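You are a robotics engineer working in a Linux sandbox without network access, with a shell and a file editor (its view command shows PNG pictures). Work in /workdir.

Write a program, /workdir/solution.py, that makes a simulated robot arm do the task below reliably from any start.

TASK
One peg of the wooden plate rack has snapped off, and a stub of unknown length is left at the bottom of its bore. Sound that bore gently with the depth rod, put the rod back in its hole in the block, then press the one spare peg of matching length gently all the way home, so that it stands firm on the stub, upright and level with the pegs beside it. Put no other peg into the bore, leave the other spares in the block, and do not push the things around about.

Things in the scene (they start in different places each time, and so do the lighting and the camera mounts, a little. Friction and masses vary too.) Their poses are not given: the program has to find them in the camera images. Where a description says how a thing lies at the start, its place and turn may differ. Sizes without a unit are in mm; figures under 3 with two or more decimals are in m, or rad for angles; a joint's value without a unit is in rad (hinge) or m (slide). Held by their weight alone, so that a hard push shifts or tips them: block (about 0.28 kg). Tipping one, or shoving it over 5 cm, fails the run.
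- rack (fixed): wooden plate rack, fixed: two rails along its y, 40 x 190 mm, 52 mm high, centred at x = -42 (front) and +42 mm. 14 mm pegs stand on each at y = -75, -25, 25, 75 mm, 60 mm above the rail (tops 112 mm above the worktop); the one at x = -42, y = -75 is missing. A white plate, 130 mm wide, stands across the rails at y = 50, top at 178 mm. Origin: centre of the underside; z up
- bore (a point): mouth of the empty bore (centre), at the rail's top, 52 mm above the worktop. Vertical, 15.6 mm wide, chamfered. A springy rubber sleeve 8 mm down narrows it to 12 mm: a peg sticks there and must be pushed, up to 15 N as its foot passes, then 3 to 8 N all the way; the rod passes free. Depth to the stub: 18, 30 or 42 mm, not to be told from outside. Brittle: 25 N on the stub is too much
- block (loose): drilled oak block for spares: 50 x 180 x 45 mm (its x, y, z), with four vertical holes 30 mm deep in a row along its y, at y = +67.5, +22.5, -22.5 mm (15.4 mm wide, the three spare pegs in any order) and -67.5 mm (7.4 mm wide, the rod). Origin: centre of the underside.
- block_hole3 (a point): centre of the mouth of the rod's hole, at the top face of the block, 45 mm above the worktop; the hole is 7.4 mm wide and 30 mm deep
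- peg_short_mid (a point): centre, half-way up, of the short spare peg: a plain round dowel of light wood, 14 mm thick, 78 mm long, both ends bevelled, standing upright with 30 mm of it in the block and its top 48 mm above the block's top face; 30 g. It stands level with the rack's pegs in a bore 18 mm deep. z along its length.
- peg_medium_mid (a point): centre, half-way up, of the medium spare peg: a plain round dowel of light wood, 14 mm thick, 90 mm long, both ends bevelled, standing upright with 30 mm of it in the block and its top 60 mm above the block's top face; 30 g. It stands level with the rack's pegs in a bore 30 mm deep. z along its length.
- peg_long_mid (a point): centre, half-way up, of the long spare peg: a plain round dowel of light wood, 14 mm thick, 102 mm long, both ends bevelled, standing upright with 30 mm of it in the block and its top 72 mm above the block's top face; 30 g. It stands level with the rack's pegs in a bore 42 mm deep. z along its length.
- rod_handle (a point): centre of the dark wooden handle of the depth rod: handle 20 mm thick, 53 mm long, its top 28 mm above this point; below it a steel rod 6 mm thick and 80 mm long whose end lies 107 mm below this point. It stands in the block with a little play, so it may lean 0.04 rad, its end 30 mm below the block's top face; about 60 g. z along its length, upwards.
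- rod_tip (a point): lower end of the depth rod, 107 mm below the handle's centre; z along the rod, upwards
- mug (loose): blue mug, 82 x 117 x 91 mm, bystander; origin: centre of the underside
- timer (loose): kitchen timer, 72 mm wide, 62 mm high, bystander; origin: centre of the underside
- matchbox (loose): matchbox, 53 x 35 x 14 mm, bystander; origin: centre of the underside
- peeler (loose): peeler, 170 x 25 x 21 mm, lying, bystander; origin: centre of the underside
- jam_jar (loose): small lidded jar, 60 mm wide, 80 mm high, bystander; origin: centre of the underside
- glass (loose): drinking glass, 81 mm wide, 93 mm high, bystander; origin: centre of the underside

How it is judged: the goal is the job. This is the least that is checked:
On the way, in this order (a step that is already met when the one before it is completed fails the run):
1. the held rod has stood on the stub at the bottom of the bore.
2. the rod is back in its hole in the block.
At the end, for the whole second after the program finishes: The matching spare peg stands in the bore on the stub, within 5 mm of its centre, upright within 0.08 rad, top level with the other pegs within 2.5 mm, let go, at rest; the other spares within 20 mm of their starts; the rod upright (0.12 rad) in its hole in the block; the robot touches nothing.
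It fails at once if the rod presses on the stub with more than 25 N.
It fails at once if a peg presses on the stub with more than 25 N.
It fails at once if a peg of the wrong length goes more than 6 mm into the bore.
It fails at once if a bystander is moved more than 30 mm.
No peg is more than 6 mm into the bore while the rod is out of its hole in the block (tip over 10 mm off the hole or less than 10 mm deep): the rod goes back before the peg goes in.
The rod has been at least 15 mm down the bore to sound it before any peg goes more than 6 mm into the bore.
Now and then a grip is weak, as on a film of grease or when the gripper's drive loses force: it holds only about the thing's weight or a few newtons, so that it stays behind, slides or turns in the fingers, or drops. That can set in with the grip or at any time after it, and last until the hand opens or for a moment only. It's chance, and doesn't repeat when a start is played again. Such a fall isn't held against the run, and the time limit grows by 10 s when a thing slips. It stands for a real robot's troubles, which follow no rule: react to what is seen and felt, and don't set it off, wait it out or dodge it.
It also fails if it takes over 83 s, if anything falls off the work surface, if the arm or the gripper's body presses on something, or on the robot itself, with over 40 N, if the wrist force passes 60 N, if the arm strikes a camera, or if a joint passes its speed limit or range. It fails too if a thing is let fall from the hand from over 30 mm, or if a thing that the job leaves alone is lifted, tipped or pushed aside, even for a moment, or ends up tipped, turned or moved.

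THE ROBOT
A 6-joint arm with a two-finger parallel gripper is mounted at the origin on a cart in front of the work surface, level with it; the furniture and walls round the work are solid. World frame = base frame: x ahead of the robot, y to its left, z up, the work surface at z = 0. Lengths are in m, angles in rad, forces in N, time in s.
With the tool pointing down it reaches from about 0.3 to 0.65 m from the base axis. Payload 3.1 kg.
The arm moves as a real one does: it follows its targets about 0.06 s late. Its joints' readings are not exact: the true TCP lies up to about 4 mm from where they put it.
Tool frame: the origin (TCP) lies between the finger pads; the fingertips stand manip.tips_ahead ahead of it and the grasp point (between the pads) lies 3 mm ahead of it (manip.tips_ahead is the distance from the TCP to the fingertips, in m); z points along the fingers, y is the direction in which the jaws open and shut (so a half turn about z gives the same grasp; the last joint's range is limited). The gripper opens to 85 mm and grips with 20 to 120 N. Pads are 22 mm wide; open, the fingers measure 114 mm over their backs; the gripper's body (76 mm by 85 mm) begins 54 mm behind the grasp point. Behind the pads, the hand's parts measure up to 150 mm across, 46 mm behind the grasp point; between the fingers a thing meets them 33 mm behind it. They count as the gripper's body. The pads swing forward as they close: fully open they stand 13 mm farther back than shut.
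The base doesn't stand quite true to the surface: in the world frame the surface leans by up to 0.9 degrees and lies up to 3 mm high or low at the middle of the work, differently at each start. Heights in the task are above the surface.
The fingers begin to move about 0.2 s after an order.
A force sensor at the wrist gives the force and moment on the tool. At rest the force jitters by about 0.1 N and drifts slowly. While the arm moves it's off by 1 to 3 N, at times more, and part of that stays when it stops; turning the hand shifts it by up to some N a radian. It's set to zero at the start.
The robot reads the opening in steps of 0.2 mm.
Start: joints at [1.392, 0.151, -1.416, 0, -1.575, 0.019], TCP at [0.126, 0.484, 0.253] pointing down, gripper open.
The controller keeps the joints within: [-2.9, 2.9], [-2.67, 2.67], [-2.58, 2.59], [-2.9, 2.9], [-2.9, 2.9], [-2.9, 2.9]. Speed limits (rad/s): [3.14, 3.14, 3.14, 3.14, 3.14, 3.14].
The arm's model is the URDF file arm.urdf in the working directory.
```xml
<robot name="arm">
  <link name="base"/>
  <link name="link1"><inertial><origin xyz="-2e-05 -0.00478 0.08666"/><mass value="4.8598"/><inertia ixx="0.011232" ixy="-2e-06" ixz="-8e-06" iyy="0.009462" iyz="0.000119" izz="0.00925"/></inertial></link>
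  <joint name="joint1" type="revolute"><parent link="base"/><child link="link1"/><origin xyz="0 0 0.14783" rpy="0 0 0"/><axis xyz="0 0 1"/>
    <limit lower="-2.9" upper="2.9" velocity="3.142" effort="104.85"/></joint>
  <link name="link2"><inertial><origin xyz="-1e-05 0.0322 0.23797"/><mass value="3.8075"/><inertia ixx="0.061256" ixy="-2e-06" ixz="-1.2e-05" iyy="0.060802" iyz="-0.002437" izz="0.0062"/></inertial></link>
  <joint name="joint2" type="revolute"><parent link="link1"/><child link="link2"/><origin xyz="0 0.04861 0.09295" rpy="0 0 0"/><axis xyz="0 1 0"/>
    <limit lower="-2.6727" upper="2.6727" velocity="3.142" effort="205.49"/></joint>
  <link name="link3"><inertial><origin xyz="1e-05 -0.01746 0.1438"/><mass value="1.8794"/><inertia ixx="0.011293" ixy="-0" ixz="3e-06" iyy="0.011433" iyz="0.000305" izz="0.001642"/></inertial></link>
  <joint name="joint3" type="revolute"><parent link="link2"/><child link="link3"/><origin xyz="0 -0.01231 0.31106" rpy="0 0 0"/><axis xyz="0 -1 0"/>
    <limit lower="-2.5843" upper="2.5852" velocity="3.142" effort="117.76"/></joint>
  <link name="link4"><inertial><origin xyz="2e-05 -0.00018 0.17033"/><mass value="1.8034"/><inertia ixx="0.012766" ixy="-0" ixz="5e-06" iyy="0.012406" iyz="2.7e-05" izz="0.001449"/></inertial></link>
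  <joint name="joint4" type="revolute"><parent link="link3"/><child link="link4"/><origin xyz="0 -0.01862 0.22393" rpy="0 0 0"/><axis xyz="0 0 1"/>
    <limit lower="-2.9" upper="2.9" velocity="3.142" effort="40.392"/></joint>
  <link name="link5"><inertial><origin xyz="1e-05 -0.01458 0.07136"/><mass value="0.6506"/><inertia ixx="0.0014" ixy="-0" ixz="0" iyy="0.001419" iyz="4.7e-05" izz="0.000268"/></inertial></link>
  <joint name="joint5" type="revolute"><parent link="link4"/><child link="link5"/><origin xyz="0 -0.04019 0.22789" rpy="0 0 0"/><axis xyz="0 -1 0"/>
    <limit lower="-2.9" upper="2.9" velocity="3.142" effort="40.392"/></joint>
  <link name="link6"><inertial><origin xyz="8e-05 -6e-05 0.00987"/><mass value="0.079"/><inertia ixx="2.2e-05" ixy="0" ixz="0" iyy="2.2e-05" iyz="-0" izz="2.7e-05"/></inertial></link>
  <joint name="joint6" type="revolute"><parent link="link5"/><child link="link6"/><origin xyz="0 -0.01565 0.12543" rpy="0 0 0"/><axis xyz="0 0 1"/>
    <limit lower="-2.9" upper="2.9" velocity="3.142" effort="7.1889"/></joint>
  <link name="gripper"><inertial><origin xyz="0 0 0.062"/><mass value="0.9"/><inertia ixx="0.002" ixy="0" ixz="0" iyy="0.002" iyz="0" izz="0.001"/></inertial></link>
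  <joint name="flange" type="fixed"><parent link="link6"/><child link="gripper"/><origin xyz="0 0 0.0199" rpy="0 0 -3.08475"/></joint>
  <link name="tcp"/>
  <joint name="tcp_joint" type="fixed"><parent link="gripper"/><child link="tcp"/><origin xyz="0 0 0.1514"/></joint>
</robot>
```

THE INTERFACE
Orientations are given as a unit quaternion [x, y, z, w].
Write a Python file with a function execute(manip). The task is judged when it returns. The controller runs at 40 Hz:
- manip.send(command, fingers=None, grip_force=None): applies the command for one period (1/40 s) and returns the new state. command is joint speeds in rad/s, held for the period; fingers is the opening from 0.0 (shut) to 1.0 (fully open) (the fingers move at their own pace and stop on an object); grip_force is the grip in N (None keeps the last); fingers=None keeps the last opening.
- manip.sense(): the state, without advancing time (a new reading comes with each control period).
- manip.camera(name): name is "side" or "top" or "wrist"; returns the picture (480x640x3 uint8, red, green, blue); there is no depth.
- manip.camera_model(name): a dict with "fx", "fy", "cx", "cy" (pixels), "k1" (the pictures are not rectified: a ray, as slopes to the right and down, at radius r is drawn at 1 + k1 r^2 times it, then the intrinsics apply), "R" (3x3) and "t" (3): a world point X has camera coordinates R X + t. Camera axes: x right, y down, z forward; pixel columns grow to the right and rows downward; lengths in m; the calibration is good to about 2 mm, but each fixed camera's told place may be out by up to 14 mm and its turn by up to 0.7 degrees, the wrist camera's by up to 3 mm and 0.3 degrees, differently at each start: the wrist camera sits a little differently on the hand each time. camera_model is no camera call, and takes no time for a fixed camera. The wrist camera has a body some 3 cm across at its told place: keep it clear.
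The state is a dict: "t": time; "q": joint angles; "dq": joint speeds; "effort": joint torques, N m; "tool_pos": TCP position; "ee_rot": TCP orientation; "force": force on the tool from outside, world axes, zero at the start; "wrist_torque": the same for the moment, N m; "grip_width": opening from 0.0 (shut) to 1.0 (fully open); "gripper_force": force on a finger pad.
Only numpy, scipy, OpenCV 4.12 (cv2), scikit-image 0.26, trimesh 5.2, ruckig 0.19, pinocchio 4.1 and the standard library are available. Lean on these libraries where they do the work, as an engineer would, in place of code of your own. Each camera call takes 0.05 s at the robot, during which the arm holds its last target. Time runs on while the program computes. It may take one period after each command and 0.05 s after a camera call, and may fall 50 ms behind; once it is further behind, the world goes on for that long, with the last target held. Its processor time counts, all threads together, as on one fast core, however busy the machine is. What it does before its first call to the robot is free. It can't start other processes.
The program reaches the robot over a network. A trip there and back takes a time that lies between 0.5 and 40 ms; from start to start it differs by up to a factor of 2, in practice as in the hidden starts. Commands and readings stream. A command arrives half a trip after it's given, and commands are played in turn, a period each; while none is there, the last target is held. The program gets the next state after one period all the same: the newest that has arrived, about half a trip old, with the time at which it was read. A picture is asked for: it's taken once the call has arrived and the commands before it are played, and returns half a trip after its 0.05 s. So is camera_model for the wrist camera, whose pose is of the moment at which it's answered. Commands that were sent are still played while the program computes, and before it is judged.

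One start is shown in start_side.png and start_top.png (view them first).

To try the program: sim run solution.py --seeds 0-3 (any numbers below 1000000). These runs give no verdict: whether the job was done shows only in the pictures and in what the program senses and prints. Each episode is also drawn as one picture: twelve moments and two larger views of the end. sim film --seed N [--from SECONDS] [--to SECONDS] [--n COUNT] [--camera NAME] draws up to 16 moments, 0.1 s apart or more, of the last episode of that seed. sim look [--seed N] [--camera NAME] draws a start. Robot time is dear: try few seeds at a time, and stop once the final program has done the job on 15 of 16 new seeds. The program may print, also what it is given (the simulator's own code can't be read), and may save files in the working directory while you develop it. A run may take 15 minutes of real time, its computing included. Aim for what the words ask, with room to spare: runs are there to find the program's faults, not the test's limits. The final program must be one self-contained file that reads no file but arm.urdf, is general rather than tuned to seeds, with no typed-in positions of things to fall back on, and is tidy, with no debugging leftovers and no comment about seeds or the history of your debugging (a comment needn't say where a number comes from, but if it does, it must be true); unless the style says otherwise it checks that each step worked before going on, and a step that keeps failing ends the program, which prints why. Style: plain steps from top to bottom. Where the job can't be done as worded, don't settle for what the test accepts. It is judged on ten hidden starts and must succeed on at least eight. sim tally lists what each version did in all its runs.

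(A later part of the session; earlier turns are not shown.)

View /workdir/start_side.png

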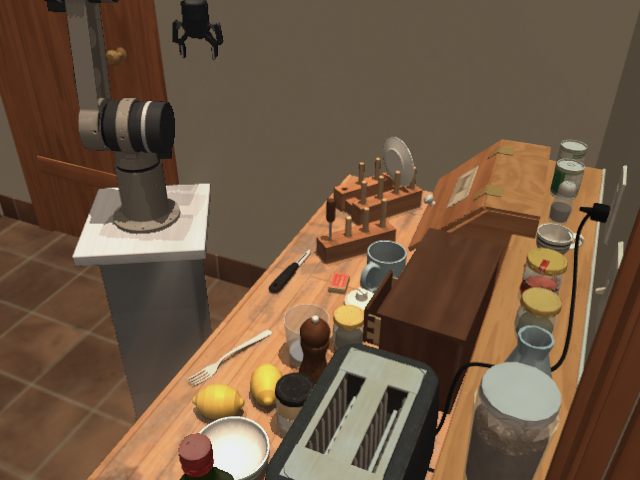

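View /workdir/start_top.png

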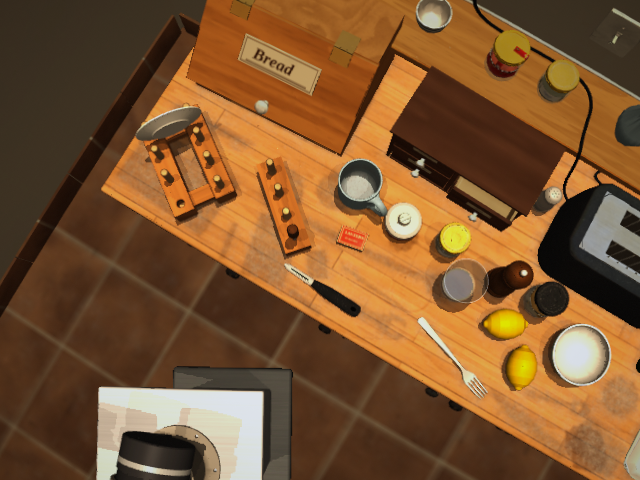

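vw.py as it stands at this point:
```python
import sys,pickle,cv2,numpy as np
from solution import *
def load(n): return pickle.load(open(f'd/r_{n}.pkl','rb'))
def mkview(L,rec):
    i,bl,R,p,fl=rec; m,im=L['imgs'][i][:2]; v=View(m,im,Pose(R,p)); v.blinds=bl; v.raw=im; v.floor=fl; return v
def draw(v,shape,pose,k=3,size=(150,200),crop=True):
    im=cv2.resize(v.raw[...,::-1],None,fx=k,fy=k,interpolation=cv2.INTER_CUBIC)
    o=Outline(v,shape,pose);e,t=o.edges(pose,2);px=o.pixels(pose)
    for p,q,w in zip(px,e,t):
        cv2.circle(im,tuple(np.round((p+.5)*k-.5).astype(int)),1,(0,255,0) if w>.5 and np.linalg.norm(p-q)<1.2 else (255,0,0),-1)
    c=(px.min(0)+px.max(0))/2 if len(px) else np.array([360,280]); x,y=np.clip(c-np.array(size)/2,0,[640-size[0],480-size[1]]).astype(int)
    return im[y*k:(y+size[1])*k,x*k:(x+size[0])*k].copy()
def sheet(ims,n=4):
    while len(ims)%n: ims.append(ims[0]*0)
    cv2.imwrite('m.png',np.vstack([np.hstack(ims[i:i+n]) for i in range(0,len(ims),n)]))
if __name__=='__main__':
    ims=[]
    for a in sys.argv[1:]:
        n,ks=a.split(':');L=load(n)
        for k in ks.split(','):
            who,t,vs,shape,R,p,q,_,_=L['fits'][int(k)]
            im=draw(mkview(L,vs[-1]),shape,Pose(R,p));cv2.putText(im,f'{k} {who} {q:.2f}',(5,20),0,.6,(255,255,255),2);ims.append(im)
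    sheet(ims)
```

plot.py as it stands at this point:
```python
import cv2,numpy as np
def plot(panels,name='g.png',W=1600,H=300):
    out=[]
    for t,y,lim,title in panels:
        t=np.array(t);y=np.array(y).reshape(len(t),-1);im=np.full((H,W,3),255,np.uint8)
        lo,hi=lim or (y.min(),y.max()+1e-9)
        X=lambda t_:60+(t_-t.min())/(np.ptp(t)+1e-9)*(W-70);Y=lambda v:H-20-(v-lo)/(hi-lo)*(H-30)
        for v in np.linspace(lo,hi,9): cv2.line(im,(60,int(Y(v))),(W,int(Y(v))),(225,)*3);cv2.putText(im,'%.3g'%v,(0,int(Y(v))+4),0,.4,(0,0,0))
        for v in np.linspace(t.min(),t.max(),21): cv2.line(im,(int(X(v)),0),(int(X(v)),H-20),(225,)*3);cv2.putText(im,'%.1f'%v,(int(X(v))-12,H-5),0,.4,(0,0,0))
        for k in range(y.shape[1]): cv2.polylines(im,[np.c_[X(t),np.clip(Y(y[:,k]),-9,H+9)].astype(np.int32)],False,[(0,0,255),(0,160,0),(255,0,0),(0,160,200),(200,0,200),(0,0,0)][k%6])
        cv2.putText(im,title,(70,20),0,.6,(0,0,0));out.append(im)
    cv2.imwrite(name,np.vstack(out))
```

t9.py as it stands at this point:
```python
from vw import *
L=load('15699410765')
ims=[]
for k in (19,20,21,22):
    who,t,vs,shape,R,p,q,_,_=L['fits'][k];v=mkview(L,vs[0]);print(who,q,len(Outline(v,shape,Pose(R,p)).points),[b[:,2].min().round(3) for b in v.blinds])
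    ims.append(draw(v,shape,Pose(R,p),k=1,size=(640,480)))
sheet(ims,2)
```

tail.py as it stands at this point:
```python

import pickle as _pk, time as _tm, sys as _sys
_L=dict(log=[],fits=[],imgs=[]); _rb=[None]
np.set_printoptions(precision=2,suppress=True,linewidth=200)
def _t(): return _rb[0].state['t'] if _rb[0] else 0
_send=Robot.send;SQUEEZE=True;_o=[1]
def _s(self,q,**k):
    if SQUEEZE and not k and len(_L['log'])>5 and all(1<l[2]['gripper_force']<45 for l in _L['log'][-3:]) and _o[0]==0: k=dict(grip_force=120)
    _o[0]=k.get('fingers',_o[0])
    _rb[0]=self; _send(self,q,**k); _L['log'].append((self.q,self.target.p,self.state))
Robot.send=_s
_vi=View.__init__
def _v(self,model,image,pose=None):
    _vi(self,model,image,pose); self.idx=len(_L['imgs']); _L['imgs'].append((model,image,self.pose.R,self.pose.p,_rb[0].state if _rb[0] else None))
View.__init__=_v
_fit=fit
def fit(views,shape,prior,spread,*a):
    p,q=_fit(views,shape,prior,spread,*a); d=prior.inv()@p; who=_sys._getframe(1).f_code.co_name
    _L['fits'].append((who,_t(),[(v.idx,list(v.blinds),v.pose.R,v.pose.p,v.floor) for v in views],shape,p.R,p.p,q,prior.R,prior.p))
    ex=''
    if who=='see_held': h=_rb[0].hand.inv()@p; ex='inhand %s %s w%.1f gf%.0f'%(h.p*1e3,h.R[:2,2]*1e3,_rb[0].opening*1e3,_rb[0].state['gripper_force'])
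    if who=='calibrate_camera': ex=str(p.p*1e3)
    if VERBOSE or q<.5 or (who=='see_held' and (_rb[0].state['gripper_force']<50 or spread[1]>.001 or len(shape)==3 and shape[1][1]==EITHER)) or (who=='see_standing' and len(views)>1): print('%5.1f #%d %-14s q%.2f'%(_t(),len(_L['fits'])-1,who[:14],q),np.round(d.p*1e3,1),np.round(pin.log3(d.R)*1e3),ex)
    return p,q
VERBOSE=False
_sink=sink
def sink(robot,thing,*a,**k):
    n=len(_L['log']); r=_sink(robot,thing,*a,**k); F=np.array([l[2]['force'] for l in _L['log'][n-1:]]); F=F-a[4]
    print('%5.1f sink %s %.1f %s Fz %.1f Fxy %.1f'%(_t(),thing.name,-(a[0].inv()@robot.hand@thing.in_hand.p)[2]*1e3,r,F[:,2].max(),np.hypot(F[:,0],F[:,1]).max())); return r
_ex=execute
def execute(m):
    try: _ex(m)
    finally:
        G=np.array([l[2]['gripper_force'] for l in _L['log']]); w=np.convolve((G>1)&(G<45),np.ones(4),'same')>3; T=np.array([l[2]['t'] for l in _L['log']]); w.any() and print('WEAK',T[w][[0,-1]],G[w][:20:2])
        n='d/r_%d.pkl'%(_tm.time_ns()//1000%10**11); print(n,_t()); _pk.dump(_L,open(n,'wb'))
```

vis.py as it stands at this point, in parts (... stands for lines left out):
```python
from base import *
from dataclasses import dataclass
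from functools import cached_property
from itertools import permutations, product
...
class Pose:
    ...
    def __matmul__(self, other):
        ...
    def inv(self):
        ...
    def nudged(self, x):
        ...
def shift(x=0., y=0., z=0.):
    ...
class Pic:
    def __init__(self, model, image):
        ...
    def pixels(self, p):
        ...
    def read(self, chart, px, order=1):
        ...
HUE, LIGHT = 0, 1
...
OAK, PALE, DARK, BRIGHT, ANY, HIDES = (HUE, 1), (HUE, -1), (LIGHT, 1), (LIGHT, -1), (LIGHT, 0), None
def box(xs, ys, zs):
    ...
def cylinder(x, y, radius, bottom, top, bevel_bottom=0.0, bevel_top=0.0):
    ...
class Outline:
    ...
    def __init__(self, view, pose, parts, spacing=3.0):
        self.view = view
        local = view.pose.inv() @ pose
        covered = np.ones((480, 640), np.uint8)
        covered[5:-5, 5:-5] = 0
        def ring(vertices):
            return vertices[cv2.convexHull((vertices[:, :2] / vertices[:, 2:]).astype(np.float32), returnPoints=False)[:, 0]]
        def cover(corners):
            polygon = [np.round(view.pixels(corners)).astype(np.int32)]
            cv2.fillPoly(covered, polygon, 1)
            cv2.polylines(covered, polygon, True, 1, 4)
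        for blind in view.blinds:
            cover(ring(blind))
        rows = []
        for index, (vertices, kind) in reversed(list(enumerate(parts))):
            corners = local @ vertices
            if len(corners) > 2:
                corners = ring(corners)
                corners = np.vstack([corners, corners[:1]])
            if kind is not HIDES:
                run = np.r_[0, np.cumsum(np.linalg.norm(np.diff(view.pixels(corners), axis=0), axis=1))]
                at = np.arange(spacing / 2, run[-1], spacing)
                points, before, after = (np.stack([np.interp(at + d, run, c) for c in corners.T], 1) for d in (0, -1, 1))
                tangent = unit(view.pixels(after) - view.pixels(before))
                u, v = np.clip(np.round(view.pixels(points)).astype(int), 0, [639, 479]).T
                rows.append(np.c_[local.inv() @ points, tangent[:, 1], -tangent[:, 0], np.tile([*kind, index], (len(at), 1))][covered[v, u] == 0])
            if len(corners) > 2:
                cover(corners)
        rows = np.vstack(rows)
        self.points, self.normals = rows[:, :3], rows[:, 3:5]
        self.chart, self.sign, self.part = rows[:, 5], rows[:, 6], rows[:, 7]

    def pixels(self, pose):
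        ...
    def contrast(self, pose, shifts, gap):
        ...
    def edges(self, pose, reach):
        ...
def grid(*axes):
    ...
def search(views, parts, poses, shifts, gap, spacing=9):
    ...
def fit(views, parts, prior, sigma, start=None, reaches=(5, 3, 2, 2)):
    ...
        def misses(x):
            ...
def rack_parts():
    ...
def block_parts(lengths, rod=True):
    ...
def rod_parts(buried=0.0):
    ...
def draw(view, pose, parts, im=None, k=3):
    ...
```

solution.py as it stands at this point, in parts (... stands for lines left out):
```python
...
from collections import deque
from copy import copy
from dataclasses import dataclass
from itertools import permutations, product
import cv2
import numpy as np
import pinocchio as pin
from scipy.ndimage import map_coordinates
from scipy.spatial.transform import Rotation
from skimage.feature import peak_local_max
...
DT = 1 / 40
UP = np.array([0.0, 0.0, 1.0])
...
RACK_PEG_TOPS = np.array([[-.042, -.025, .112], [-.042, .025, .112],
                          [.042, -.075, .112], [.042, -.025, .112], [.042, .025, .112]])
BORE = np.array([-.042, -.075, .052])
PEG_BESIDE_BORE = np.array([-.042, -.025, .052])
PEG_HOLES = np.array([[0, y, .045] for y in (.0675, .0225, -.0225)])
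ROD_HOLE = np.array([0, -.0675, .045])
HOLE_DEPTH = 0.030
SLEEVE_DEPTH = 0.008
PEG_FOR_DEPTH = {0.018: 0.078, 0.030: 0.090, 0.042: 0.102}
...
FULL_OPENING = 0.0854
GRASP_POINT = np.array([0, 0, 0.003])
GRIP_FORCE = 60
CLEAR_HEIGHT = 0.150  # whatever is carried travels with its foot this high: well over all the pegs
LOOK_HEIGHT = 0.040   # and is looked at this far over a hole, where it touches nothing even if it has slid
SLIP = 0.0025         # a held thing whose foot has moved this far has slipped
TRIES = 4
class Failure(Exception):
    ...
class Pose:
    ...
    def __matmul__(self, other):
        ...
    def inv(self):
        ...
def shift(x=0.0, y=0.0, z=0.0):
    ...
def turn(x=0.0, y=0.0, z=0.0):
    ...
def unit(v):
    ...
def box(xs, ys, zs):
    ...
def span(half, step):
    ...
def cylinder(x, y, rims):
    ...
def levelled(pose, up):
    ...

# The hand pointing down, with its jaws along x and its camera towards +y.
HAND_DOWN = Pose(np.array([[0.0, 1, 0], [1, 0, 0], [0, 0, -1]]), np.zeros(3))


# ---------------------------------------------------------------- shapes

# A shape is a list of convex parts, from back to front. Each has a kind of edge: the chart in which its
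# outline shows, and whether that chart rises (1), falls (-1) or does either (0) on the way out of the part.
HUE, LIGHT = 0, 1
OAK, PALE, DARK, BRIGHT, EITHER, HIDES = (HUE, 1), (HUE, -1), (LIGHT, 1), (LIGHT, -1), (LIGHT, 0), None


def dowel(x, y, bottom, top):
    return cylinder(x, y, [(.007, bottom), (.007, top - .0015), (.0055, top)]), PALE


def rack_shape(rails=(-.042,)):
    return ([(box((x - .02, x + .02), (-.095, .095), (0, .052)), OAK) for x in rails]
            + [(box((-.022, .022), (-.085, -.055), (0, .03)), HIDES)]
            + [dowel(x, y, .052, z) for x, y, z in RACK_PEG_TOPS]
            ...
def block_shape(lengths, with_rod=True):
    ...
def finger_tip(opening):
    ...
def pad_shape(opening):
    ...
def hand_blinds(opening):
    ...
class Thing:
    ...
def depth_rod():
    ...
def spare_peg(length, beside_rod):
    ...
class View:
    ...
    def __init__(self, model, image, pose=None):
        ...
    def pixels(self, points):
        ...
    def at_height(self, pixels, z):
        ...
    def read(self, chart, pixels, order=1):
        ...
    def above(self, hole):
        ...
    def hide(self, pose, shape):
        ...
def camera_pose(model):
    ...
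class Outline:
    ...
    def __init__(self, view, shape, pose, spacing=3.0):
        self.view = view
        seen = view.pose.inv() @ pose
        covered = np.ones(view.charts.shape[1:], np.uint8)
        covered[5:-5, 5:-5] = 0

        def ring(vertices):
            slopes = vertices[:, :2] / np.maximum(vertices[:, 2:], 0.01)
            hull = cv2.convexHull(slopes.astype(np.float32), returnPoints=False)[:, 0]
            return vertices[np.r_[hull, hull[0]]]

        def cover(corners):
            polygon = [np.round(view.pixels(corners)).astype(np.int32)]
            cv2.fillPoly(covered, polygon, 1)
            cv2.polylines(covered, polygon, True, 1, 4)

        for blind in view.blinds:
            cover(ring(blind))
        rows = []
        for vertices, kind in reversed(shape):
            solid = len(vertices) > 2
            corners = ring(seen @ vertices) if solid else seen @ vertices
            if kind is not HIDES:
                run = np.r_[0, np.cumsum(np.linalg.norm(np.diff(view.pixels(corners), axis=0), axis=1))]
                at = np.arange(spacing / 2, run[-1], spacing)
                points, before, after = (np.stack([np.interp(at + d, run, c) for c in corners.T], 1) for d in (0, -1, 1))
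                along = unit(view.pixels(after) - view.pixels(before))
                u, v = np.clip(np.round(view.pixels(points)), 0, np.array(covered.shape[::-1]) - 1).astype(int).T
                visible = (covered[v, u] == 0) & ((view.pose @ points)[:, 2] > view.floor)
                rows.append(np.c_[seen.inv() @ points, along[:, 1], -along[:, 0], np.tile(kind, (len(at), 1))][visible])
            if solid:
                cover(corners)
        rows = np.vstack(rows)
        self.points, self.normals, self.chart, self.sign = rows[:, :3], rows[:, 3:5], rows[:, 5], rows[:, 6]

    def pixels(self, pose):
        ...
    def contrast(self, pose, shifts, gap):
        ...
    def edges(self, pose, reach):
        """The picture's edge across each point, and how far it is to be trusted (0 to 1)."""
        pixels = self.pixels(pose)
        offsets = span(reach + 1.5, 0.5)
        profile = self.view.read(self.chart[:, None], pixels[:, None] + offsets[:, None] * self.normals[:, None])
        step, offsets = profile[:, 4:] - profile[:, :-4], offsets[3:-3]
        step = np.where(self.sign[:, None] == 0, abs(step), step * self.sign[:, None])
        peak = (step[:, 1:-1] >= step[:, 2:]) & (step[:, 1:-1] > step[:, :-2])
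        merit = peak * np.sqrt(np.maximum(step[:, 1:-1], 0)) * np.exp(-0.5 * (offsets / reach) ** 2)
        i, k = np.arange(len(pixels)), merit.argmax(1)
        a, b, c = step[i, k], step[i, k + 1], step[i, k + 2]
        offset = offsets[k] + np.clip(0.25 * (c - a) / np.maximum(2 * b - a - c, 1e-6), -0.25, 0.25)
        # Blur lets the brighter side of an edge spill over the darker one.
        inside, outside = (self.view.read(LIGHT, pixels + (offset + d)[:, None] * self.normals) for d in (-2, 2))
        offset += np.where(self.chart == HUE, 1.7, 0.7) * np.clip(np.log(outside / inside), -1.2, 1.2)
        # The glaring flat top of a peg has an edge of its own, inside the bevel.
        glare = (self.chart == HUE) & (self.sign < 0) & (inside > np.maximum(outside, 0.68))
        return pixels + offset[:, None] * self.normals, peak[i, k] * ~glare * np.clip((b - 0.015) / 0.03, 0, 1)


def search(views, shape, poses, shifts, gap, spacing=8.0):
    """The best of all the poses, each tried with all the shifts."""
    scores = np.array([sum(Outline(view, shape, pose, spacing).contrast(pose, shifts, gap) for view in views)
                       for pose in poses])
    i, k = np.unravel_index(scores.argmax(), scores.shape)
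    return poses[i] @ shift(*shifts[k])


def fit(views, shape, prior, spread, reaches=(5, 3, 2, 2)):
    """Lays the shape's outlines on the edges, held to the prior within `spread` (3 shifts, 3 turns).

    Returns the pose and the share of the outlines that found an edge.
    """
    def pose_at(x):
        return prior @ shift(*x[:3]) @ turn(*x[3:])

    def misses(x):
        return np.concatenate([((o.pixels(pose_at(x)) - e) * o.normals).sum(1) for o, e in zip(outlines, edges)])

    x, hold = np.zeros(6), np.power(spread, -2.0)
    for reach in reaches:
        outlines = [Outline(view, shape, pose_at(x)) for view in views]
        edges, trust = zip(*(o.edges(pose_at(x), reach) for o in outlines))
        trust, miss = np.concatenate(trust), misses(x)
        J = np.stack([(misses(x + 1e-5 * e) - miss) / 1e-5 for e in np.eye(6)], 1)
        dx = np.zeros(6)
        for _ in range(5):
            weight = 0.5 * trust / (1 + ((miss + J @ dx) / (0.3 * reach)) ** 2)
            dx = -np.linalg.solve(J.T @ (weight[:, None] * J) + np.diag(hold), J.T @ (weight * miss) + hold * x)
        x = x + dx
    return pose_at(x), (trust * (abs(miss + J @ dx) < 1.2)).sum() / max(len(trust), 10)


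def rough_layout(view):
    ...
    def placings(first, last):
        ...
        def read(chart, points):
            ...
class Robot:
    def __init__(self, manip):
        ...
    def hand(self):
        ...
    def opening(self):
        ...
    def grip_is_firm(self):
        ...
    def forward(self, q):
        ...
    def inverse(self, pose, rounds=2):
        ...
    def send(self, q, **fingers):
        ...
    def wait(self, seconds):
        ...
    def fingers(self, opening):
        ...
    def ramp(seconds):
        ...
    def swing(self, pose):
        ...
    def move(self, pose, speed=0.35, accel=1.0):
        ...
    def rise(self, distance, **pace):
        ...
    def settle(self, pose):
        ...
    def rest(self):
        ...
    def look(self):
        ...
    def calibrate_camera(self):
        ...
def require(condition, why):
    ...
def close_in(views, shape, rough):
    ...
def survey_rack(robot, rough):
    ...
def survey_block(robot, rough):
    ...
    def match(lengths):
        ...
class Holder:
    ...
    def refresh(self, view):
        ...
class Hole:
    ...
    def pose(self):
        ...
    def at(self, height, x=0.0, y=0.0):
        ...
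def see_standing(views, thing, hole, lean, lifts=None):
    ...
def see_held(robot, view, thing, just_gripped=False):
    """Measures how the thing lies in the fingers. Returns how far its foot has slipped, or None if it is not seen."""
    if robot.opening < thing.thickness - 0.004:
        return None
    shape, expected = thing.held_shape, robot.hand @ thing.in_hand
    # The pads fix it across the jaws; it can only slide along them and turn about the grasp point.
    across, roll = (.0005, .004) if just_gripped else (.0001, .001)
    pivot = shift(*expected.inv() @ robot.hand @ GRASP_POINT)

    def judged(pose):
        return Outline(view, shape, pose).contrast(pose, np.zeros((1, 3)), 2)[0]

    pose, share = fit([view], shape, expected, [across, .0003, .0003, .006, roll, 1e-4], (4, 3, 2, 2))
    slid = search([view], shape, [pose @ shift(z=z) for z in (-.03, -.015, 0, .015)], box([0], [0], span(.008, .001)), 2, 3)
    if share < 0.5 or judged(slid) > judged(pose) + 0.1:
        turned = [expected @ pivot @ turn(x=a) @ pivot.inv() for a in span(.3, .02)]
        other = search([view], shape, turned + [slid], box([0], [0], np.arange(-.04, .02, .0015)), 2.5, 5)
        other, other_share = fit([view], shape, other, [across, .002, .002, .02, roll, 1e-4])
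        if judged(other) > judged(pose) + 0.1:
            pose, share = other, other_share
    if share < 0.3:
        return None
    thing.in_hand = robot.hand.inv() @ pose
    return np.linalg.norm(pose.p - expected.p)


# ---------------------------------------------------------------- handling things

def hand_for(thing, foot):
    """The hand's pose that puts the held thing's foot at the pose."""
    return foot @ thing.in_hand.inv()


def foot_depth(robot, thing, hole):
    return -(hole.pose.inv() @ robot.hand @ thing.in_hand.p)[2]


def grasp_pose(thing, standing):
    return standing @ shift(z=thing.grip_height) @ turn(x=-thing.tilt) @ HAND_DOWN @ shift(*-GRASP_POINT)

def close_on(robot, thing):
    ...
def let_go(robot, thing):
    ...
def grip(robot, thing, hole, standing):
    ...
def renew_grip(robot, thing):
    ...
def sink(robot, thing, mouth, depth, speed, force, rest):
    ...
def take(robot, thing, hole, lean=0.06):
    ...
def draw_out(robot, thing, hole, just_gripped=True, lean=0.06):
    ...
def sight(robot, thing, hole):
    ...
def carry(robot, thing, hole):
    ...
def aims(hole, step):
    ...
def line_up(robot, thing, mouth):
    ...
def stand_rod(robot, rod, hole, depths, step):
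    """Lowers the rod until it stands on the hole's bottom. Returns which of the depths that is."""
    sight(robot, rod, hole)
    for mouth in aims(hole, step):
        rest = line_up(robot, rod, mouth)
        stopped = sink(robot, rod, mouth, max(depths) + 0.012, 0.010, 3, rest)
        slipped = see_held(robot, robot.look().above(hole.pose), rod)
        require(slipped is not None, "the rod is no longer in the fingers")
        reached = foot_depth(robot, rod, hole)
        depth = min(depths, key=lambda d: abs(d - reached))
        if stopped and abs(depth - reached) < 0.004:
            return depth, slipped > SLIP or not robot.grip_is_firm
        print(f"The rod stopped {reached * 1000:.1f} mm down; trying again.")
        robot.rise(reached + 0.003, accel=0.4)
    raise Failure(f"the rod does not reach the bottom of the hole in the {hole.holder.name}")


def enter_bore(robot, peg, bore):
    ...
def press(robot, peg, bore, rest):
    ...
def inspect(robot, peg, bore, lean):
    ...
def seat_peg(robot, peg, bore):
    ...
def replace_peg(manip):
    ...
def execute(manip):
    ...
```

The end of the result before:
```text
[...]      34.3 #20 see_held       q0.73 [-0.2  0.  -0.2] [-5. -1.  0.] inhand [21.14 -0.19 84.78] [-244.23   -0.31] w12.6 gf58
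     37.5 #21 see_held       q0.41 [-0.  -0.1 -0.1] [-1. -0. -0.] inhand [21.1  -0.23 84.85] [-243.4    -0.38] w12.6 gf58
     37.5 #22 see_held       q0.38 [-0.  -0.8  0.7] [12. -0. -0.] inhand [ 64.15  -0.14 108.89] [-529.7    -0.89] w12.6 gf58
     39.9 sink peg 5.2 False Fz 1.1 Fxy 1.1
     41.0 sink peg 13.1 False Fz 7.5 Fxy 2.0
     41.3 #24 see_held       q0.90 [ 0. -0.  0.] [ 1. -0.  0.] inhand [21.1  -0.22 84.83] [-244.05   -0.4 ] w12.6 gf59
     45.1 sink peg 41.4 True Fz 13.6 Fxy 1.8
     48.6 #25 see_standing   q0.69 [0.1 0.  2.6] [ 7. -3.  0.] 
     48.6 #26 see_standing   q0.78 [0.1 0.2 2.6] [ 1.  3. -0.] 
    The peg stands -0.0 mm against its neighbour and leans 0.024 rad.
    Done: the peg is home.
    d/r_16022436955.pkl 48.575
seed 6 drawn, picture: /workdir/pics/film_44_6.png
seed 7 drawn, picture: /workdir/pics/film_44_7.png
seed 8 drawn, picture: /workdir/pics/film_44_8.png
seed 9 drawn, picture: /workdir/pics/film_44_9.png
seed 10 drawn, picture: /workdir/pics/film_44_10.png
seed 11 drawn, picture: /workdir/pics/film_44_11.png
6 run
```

```bash
cd /workdir; sed -i 's/SQUEEZE=True/SQUEEZE=False/' tail.py; cat > t9.py <<'E'
from vw import *
np.set_printoptions(precision=2,suppress=True,linewidth=200)
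L=load('15949139609')
for k,(who,t,vs,shape,R,p,q,R0,p0) in enumerate(L['fits'][:18]):
    if who=='see_held':
        s=L['imgs'][vs[0][0]][4];h=Pose(Rotation.from_quat(s['ee_rot']).as_matrix(),s['tool_pos']).inv()@Pose(R,p);print(k,round(t,1),round(q,2),h.p*1e3,h.R[:2,2]*1e3,s['gripper_force'])
from plot import plot
L=L['log'];t=[l[2]['t'] for l in L]
plot([(t,[l[2]['gripper_force'] for l in L],None,'gf'),(t,[l[2]['force'] for l in L],None,'F')])
E
python t9.py; python vw.py 15949139609:5,6,8,10,14 16022436955:20,21,24
```

View /workdir/m.png

View /workdir/g.png

```text
5 9.1 1.0 [  0.01  -0.48 112.14] [-4.28  4.55] 58.5031914285355
6 12.2 0.75 [  0.33  -0.43 112.23] [2.62 4.63] 117.06273925490677
8 13.1 0.87 [  0.46  -0.44 112.33] [7.54 4.37] 117.05539160873741
10 18.8 0.84 [  0.49  -0.5  112.43] [9.5  3.98] 117.77182276826352
11 19.6 0.96 [  0.52  -0.54 112.52] [10.7   3.65] 117.0561634004116
12 22.7 0.97 [  0.57  -0.54 112.56] [10.53  3.32] 117.06590899731964
14 23.6 0.97 [  0.62  -0.53 112.61] [10.41  3.01] 117.06959350034595
16 28.0 0.96 [  0.6   -0.57 112.66] [9.84 2.68] 117.84878383856267
```

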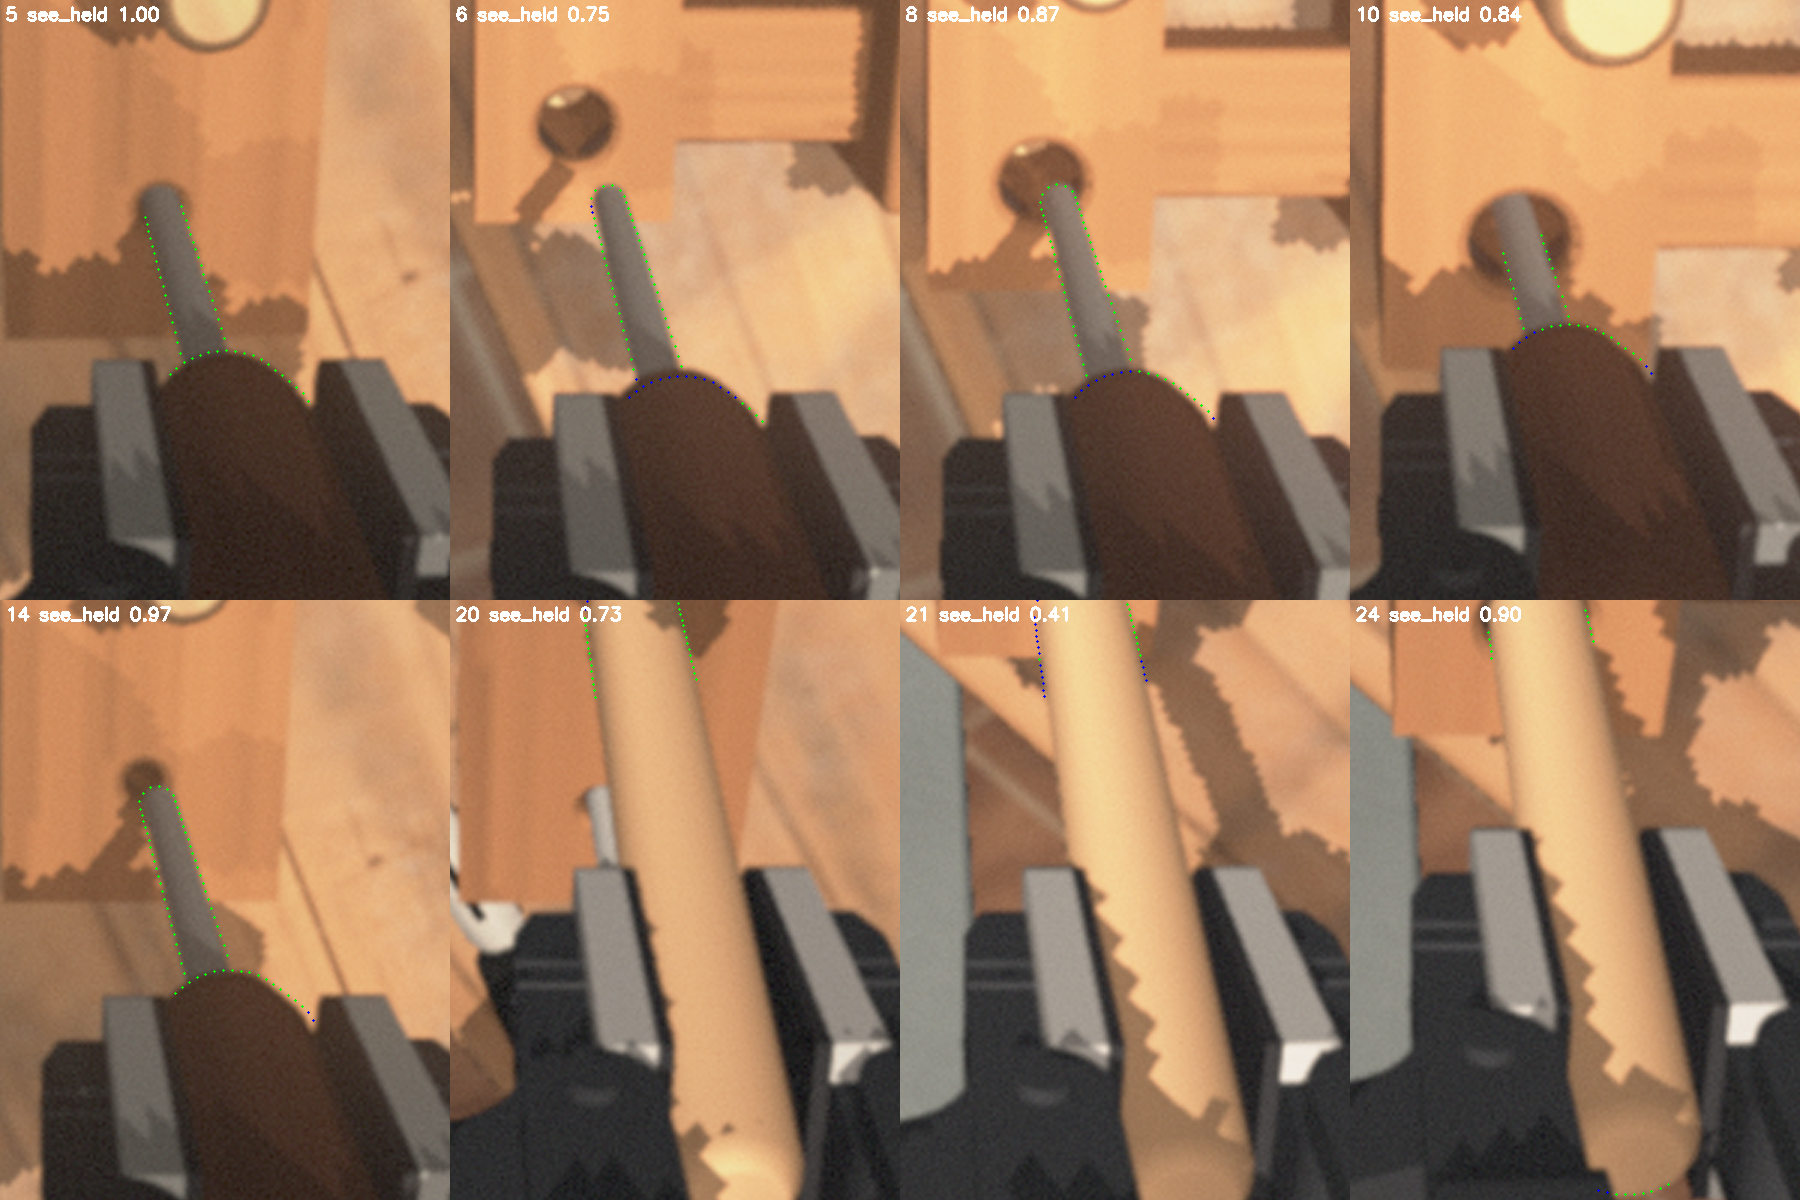

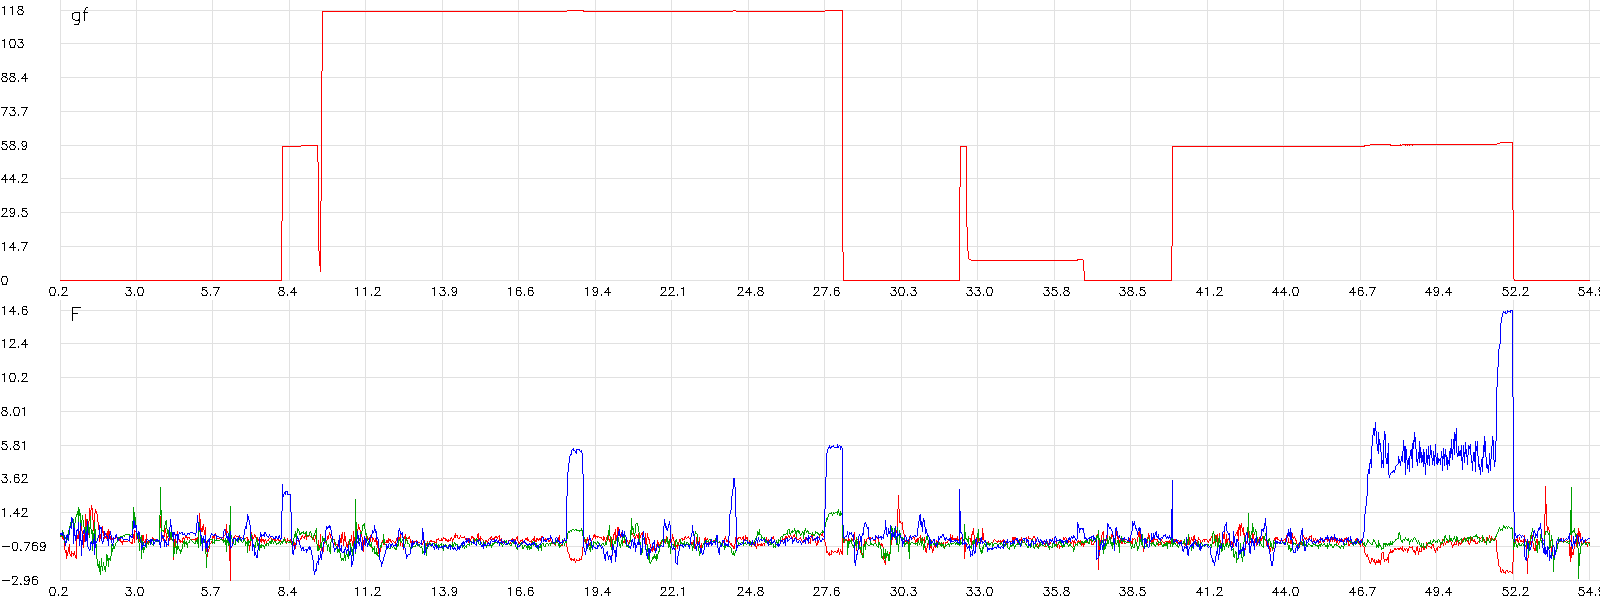

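```bash
cd /workdir; python - <<'E'
s=open('solution.py').read()
def rep(a,b):
    global s
    assert s.count(a)==1,a
    s=s.replace(a,b)
rep('''# A shape is a list of convex parts, from back to front. Each has a kind of edge: the chart in which its
# outline shows, and whether that chart rises (1), falls (-1) or does either (0) on the way out of the part.
HUE, LIGHT = 0, 1
OAK, PALE, DARK, BRIGHT, EITHER, HIDES = (HUE, 1), (HUE, -1), (LIGHT, 1), (LIGHT, -1), (LIGHT, 0), None
''','''# A shape is a list of convex parts, from back to front. Each has a kind of edge: the chart in which its
# outline shows; whether that chart rises (1), falls (-1) or does either (0) on the way out of the part;
# and whether it has a flat top whose glare makes a false edge just inside the outline.
HUE, LIGHT = 0, 1
OAK, PALE, PALE_WITH_TOP = (HUE, 1, False), (HUE, -1, False), (HUE, -1, True)
DARK, BRIGHT, EITHER = (LIGHT, 1, False), (LIGHT, -1, False), (LIGHT, 0, False)
HIDES = None  # has no outline of its own, but hides what is behind it
''')
rep("(.0055, top)]), PALE","(.0055, top)]), PALE_WITH_TOP")
rep("        self.points, self.normals, self.chart, self.sign = rows[:, :3], rows[:, 3:5], rows[:, 5], rows[:, 6]","        self.points, self.normals = rows[:, :3], rows[:, 3:5]\n        self.chart, self.sign, self.has_top = rows[:, 5:].T")
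rep('''        # The glaring flat top of a peg has an edge of its own, inside the bevel.
        glare = (self.chart == HUE) & (self.sign < 0) & (inside''','''        glare = (self.has_top > 0) & (inside''')
rep("reaches=(5, 3, 2, 2)):","reaches=(5, 3, 2, 2), pivot=shift()):")
rep("(3 shifts, 3 turns).","(3 shifts, 3 turns about `pivot`).")
rep("return prior @ shift(*x[:3]) @ turn(*x[3:])","return prior @ shift(*x[:3]) @ pivot @ turn(*x[3:]) @ pivot.inv()")
a=s.index("    # The pads fix it across");b=s.index("# ---------------------------------------------------------------- handling")
s=s[:a]+'''    pivot = shift(*expected.inv() @ robot.hand @ GRASP_POINT)
    across, roll = (.0005, .004) if just_gripped else (.0001, .001)

    def refined(start, swing):
        """Between the pads it can only slide along its length and swing about the grasp point."""
        about = shift(*start.inv() @ robot.hand @ GRASP_POINT)
        pose, _ = fit([view], shape, start, [across, .0001, .003, swing, roll, 1e-4], (5, 3, 2, 2), about)
        return pose, Outline(view, shape, pose).contrast(pose, np.zeros((1, 3)), 2)[0]

    def slid(poses, middles):
        return search([view], shape, [pose @ shift(z=z) for pose in poses for z in middles],
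                      box([0], [0], span(.006, .001)), 2, 4)

    pose, match = refined(expected, .002)
    other, other_match = refined(slid([expected], np.arange(-.036, .013, .012)), .002)
    if other_match > match + 0.08:
        pose, match = other, other_match
    if match < 0.7:
        swung = [expected @ pivot @ turn(x=a) @ pivot.inv() for a in span(.2, .025)]
        other, other_match = refined(slid(swung, (-.024, -.012, 0, .012)), .02)
        if other_match > match + 0.12:
            pose, match = other, other_match
    if match < 0.25:
        return None
    slipped = np.linalg.norm(pose.p - expected.p)
    if just_gripped and slipped < SLIP:
        pose, _ = fit([view], shape, expected, [across, .0003, .0003, .006, roll, 1e-4], (4, 3, 2, 2))
    if just_gripped or slipped > 0.001:
        thing.in_hand = robot.hand.inv() @ pose
    return slipped


'''+s[b:]
rep("abs(depth - reached) < 0.004","abs(depth - reached) < 0.0045")
open('solution.py','w').write(s)
t=open('tail.py').read()
t=t.replace("if VERBOSE or q<.5 or (who=='see_held' and (_rb[0].state['gripper_force']<50 or spread[1]>.001 or len(shape)==3 and shape[1][1]==EITHER)) or (who=='see_standing' and len(views)>1):","if VERBOSE or (q<.5 and who!='refined'):")
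t=t.replace("_sink=sink","""_sh=see_held;_L['held']=[]
def see_held(robot,view,thing,*a):
    h=thing.in_hand;r=_sh(robot,view,thing,*a);g=thing.in_hand
    _L['held'].append((view.idx,view.floor,thing.name,thing.grip_height,thing.tilt,h.R,h.p,g.R,g.p,a))
    if r is None or r>.001: print('%5.1f held #%d'%(_t(),len(_L['fits'])-1),thing.name,r and round(r*1e3,1),(g.p-h.p)*1e3,(g.R-h.R)[0,2].round(3),robot.state['gripper_force'])
    return r
_sink=sink""")
open('tail.py','w').write(t)
E
cat > t10.py <<'E'
from vw import *
import solution,time,types
np.set_printoptions(precision=1,suppress=True,linewidth=220)
rng=np.random.default_rng(0)
tests=[(0,0),(3,0),(8,0),(20,0),(-5,0),(0,.04),(5,-.1)]
print(tests);T=[]
for n in '15915695969 15902689379 15900951151 15949139609 15999036248 16022436955'.split():
    L=load(n);ref=None;seen=set()
    for k,(who,t,vs,shape,R,p,q,R0,p0) in enumerate(L['fits']):
        if who!='see_held' or vs[0][0] in seen: continue
        seen.add(vs[0][0]);s=L['imgs'][vs[0][0]][4];hand=Pose(Rotation.from_quat(s['ee_rot']).as_matrix(),s['tool_pos'])
        rb=types.SimpleNamespace(hand=hand,opening=s['grip_width']*.0854);v=mkview(L,vs[0]);v.blinds=v.blinds[:4]
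        isrod=rb.opening>.017
        th=depth_rod() if isrod else spare_peg(round(shape[0][0][:,2].max(),3),False)
        if ref is None or ref[0]!=isrod: ref=(isrod,hand.inv()@Pose(R,p))
        out=[]
        for sl,a in tests:
            piv=shift(*ref[1].inv()@GRASP_POINT);th.in_hand=ref[1]@piv@turn(x=a)@piv.inv()@shift(z=sl*1e-3)
            t0=time.process_time();r=see_held(rb,v,th);T.append(time.process_time()-t0)
            e=(th.in_hand.p-ref[1].p)*1e3
            out.append('   None    ' if r is None else '%5.1f %5.1f'%(e[0],e[2]))
        print(n[-3:],'%2d'%k,th.name,' |'.join(out))
print(np.percentile(T,[50,100]).round(3)*1e3)
E
python t10.py
```

```text
[(0, 0), (3, 0), (8, 0), (20, 0), (-5, 0), (0, 0.04), (5, -0.1)]
969  5 rod   0.0   0.0 | -0.0  -0.0 |  0.0  -0.1 | -0.0  -0.0 | -0.0   0.1 |  4.2  -1.7 | -0.8   0.3
969  6 rod   0.0   0.0 | -0.0  -0.0 | -0.0  -3.5 | -0.0  -0.0 | -0.0   0.0 |  4.2  -1.6 | -1.0   0.4
969  8 rod   0.0   0.0 | -0.0  -0.0 | -0.0  -0.1 | -0.0  -0.0 | -0.1   0.2 |  4.2  -1.6 | -0.6   0.1
969 10 rod   0.0   0.0 |  0.0  -0.1 |  0.0  -0.2 |  0.0  -0.1 | -0.0   0.0 |  4.2  -1.7 |-11.3   4.5
969 11 rod   0.0   0.0 |  0.0  -0.1 |  0.0  -0.2 |  0.0  -0.1 | -0.0   0.0 |  4.2  -1.7 |  0.6  -0.4
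969 12 rod   0.0   0.0 | -0.0  -0.0 | -0.0  -0.1 | -0.0   0.0 | -0.0   0.0 | -0.9   0.3 | -0.8   0.2
969 14 rod   0.0   0.0 | -0.0  -0.0 | -0.0  -0.0 | -0.0  -0.0 | -0.1   0.2 |  4.2  -1.6 | -0.7   0.2
969 16 rod   0.0   0.0 | -0.0  -0.1 |  0.0  -0.2 | -0.0  -0.1 | -0.0   0.0 |  4.2  -1.7 | -0.8   0.2
969 20 peg   0.0   0.0 | -0.1  -0.0 | -0.1  -0.0 | -0.1  -0.0 | -0.1  -0.0 |  1.6  -6.0 | -0.4   0.1
969 21 peg   0.0   0.0 | -0.1   0.0 |  1.4   5.5 |  1.4   5.5 |  1.2   4.8 |  1.0   5.7 |  1.1   5.6
969 23 peg   0.0   0.0 | -2.1  -8.2 | -0.0  -0.0 | -0.0  -0.0 | -0.0  -0.0 | -0.7 -13.7 | -0.1  -0.0
379  5 rod   0.0   0.0 |  0.0  -0.1 |  0.0  -0.2 | -0.0  -0.0 | -0.0   0.1 |  4.2  -1.7 | -0.5   0.1
379  6 rod   0.0   0.0 | -0.0  -0.0 | -0.0   0.0 | -0.0   0.0 | -0.0   0.1 | -0.4   0.1 | -0.2   0.0
379  8 rod   0.0   0.0 |  0.0  -0.1 |  0.0  -0.2 | -0.0  -0.1 | -0.0   0.0 |  4.2  -1.7 | -0.8   0.2
379 10 rod   0.0   0.0 |  0.0  -0.1 |  0.0  -0.3 |  0.0  -0.1 |  0.0  -0.1 |  4.2  -1.7 |  0.3  -0.2
379 11 rod   0.0   0.0 |  0.0  -0.1 |  0.0  -0.1 |  0.0  -0.1 | -0.0   0.1 |  4.2  -1.7 |  0.1  -0.1
379 12 rod   0.0   0.0 | -0.0  -0.0 | -0.0   0.0 | -0.0   0.0 | -0.0   0.1 | -0.4   0.2 | -0.2   0.1
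379 14 rod   0.0   0.0 | -0.0  -0.0 | -0.0  -2.3 | -0.0   0.0 | -0.1   0.1 |  4.2  -1.6 | -0.8   0.3
379 16 rod   0.0   0.0 |  0.0  -0.3 |  0.0  -0.4 |  0.0  -0.3 | -0.0  -0.2 |  4.2  -1.9 | -0.6  -0.0
379 20 peg   0.0   0.0 |  0.0   0.1 |  0.0   0.1 |  0.0   0.1 |  0.0   0.1 |  0.1   0.1 |  0.1   0.1
379 21 peg   0.0   0.0 |  0.0   0.2 | -0.0   0.3 | -0.0   0.3 | -0.0   0.4 |  0.1   0.2 |  0.0   0.3
379 23 peg   0.0   0.0 | -0.0   0.1 |  0.0  -8.0 | -0.0  -1.5 | -0.0   0.1 |  2.4  -0.1 | -0.2   0.1
151  5 rod   0.0   0.0 | -0.0   0.0 |  0.0  -0.1 | -0.0   0.0 | -0.0   0.2 |  4.2  -1.6 |  0.4  -0.1
151  6 rod   0.0   0.0 | -0.0  -0.1 | -0.0  -0.2 | -0.1   0.0 | -0.1   0.1 | -1.0   0.5 | -0.9   0.4
151  8 rod   0.0   0.0 | -0.0  -0.1 | -0.0  -0.2 | -0.0  -0.0 | -0.1   0.1 |  4.2  -1.7 | -0.6   0.2
151 10 rod   0.0   0.0 |  0.0  -0.2 |  0.0  -0.3 |  0.0  -0.2 |  0.0  -0.2 |  4.2  -1.8 |  0.1  -0.2
151 11 rod   0.0   0.0 |  0.0  -0.1 |  0.0  -0.2 | -0.0  -0.0 |  0.0  -0.1 |  4.2  -1.7 | -0.0  -0.0
151 12 rod   0.0   0.0 | -0.0  -0.0 | -0.0  -0.1 | -0.1   0.1 | -0.1   0.1 | -0.9   0.3 | -0.9   0.4
151 14 rod   0.0   0.0 | -0.0  -0.0 | -0.0  -0.1 | -0.1   0.1 | -0.1   0.1 |  4.2  -1.6 | -0.8   0.4
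151 16 rod   0.0   0.0 |  0.0  -0.1 |  0.0  -0.2 |  0.0  -0.1 | -0.0   0.0 |  4.2  -1.7 | -1.7   0.5
151 20 peg   0.0   0.0 | -0.0   0.1 | -0.0   0.2 | -0.0   0.2 | -0.0   0.2 |  2.2  -4.8 | -0.2   0.2
151 21 peg   0.0   0.0 | -0.0   0.1 | -0.0   0.1 | -0.0   0.1 | -0.0   0.2 |  3.8  37.2 | -0.1   0.1
151 23 peg   0.0   0.0 |  0.0   0.0 | -0.0   0.1 | -0.0   0.1 | -0.0   0.1 |  2.4  -0.1 | -5.8  -1.7
609  5 rod   0.0   0.0 |  0.0  -0.1 |  0.0  -0.2 |  0.0  -0.1 | -0.0   0.0 |  4.2  -1.7 | -0.0  -0.0
609  6 rod   0.1   4.2 |  0.1   4.2 |  0.1   4.2 |  0.1   4.2 |  0.0   5.0 |  4.3   2.2 |  1.2   3.7
609  8 rod   0.1   4.1 |  0.1   4.2 |  0.1   4.2 |  0.1   4.2 |  0.0   5.0 |  4.4   2.2 |  0.9   3.8
609 10 rod   0.1   4.1 |  0.1   4.0 |  0.0   4.2 |  0.0   4.2 |  0.0   5.0 |  4.4   2.1 |  2.9   2.7
609 11 rod   0.1   4.1 |  0.1   4.1 |  0.1   4.2 |  0.1   4.2 |  0.0   5.0 |  4.4   2.2 |  0.4   4.0
609 12 rod   0.1   4.2 |  0.1   4.1 |  0.1   4.2 |  0.1   4.2 |  0.0   5.0 |  4.3   2.3 |  1.1   3.8
609 14 rod   0.1   4.3 |  0.1   4.3 |  0.1   4.3 |  0.1   4.3 |  0.0   5.0 |  4.4   2.4 |  1.2   3.8
609 16 rod   0.1   4.2 |  0.1   4.2 |  0.1   4.3 |  0.1   4.3 |  0.0   5.0 |  4.4   2.3 |  0.2   4.2
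609 20 peg   0.0   0.0 | -0.0   0.0 | -0.0   0.0 | -0.0   0.0 | -0.0   0.1 | -0.2   0.0 | -0.1   0.0
609 22 peg   0.0   0.0 |  0.1  -0.3 |  0.1  -0.2 |  0.1  -0.2 |  0.1  -0.2 |  0.6  -0.3 |  0.5  -0.2
609 23 peg   0.0   0.0 | -0.0  -0.4 | -0.0  -0.3 | -0.0  -0.3 | -0.0  -0.2 |   None     |-21.9 -13.3
609 25 peg   0.0   0.0 | -0.0  -0.4 |-15.5  -6.1 |-15.5  -6.1 | -0.0  -0.4 |  3.4  -0.1 | -8.2  -2.4
248  5 rod   0.0   0.0 |  0.0  -0.0 |  0.0  -0.2 | -0.0  -0.0 | -0.0   0.1 |  4.2  -1.7 | -0.7   0.3
248  6 rod   0.0   0.0 | -0.0  -0.1 | -0.0  -0.1 | -0.0  -0.1 | -0.0  -0.1 |  4.2  -1.7 | -0.8   0.2
248  8 rod   0.0   0.0 | -0.0  -0.1 | -0.0  -0.2 | -0.0  -0.1 | -0.1   0.1 |  4.2  -1.7 | -0.6   0.2
248 10 rod   0.0   0.0 |  0.0  -0.2 |  0.0  -0.3 |  0.0  -0.1 | -0.0   0.0 |  4.2  -1.7 |  0.1  -0.2
248 11 rod   0.0   0.0 |  0.0  -0.1 |  0.0  -0.2 |  0.0  -0.1 | -0.0   0.1 |  4.2  -1.7 | -0.0  -0.0
248 12 rod   0.0   0.0 | -0.0  -0.1 | -0.0  -0.2 | -0.0  -0.1 | -0.0   0.1 |  4.2  -1.6 | -0.8   0.3
248 14 rod   0.0   0.0 | -0.0  -0.1 | -0.0  -0.2 | -0.0  -0.0 | -0.1   0.1 |  4.2  -1.6 | -0.5   0.2
248 16 rod   0.0   0.0 |  0.0  -0.1 |  0.0  -0.2 |  0.0  -0.1 | -0.0   0.1 |  4.2  -1.7 | -0.7   0.3
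248 20 peg   0.0   0.0 | -0.1   0.1 | -0.1   0.1 | -0.1   0.1 | -0.1   0.1 |  2.2  -5.1 | -0.4   0.0
248 21 peg   0.0   0.0 | -0.8  -0.0 | -0.8  -0.0 | -0.8  -0.0 | -0.8  -0.0 | -0.8  -0.0 | -0.8  -0.0
248 23 peg   0.0   0.0 |  0.0   0.1 |  0.0  -6.2 |  0.0  -9.5 |  0.0   0.1 |  2.4  -0.1 | -5.9  -1.7
955  5 rod   0.0   0.0 | -0.0  -0.1 | -0.0  -0.0 | -0.0  -0.0 | -0.0   0.1 |  4.2  -1.6 | -1.3   0.4
955  6 rod   0.0   0.0 | -0.0  -0.1 | -0.0  -0.0 | -0.0  -0.0 | -0.0  -0.0 |  4.2  -1.6 | -1.0   0.3
955  8 rod   0.0   0.0 | -0.0  -0.1 | -0.0  -0.1 | -0.0  -0.1 | -0.0   0.1 |  4.2  -1.6 | -0.4   0.1
955 10 rod   0.0   0.0 |  0.0  -0.1 |  0.0  -0.1 |  0.0  -0.1 | -0.0   0.1 |  4.2  -1.7 |  3.3  -1.3
955 11 rod   0.0   0.0 |  0.0  -0.1 |  0.0  -0.0 |  0.0  -0.0 |  0.0  -0.0 |  4.2  -1.6 |  1.9  -0.7
955 12 rod   0.0   0.0 | -0.0  -0.0 | -0.0   0.0 | -0.0   0.0 | -0.1   0.2 |  4.1  -1.6 | -1.0   0.3
955 14 rod   0.0   0.0 | -0.0  -0.2 | -0.0  -0.1 | -0.0  -0.1 | -0.1   0.0 |  4.2  -1.6 | -1.5   0.4
955 16 rod   0.0   0.0 | -0.0  -0.1 | -0.0  -0.1 | -0.0  -0.1 | -0.0   0.1 |  4.2  -1.7 | -0.5   0.2
955 20 peg   0.0   0.0 | -0.7  -2.9 | -0.0   0.2 | -0.0   0.2 | -0.0   0.2 |  1.2  -7.5 | -1.0   0.4
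955 21 peg   0.0   0.0 | -0.7  -2.9 | -0.0   0.1 | -0.0   0.1 | -0.0   0.1 | -1.3   0.3 | -1.4   0.3
955 24 peg   0.0   0.0 | -0.7  -2.9 |  0.0   0.0 |  0.0   0.0 |  0.0   0.0 |  3.3  -0.9 | -2.8 -10.8
[ 33. 214.]
```

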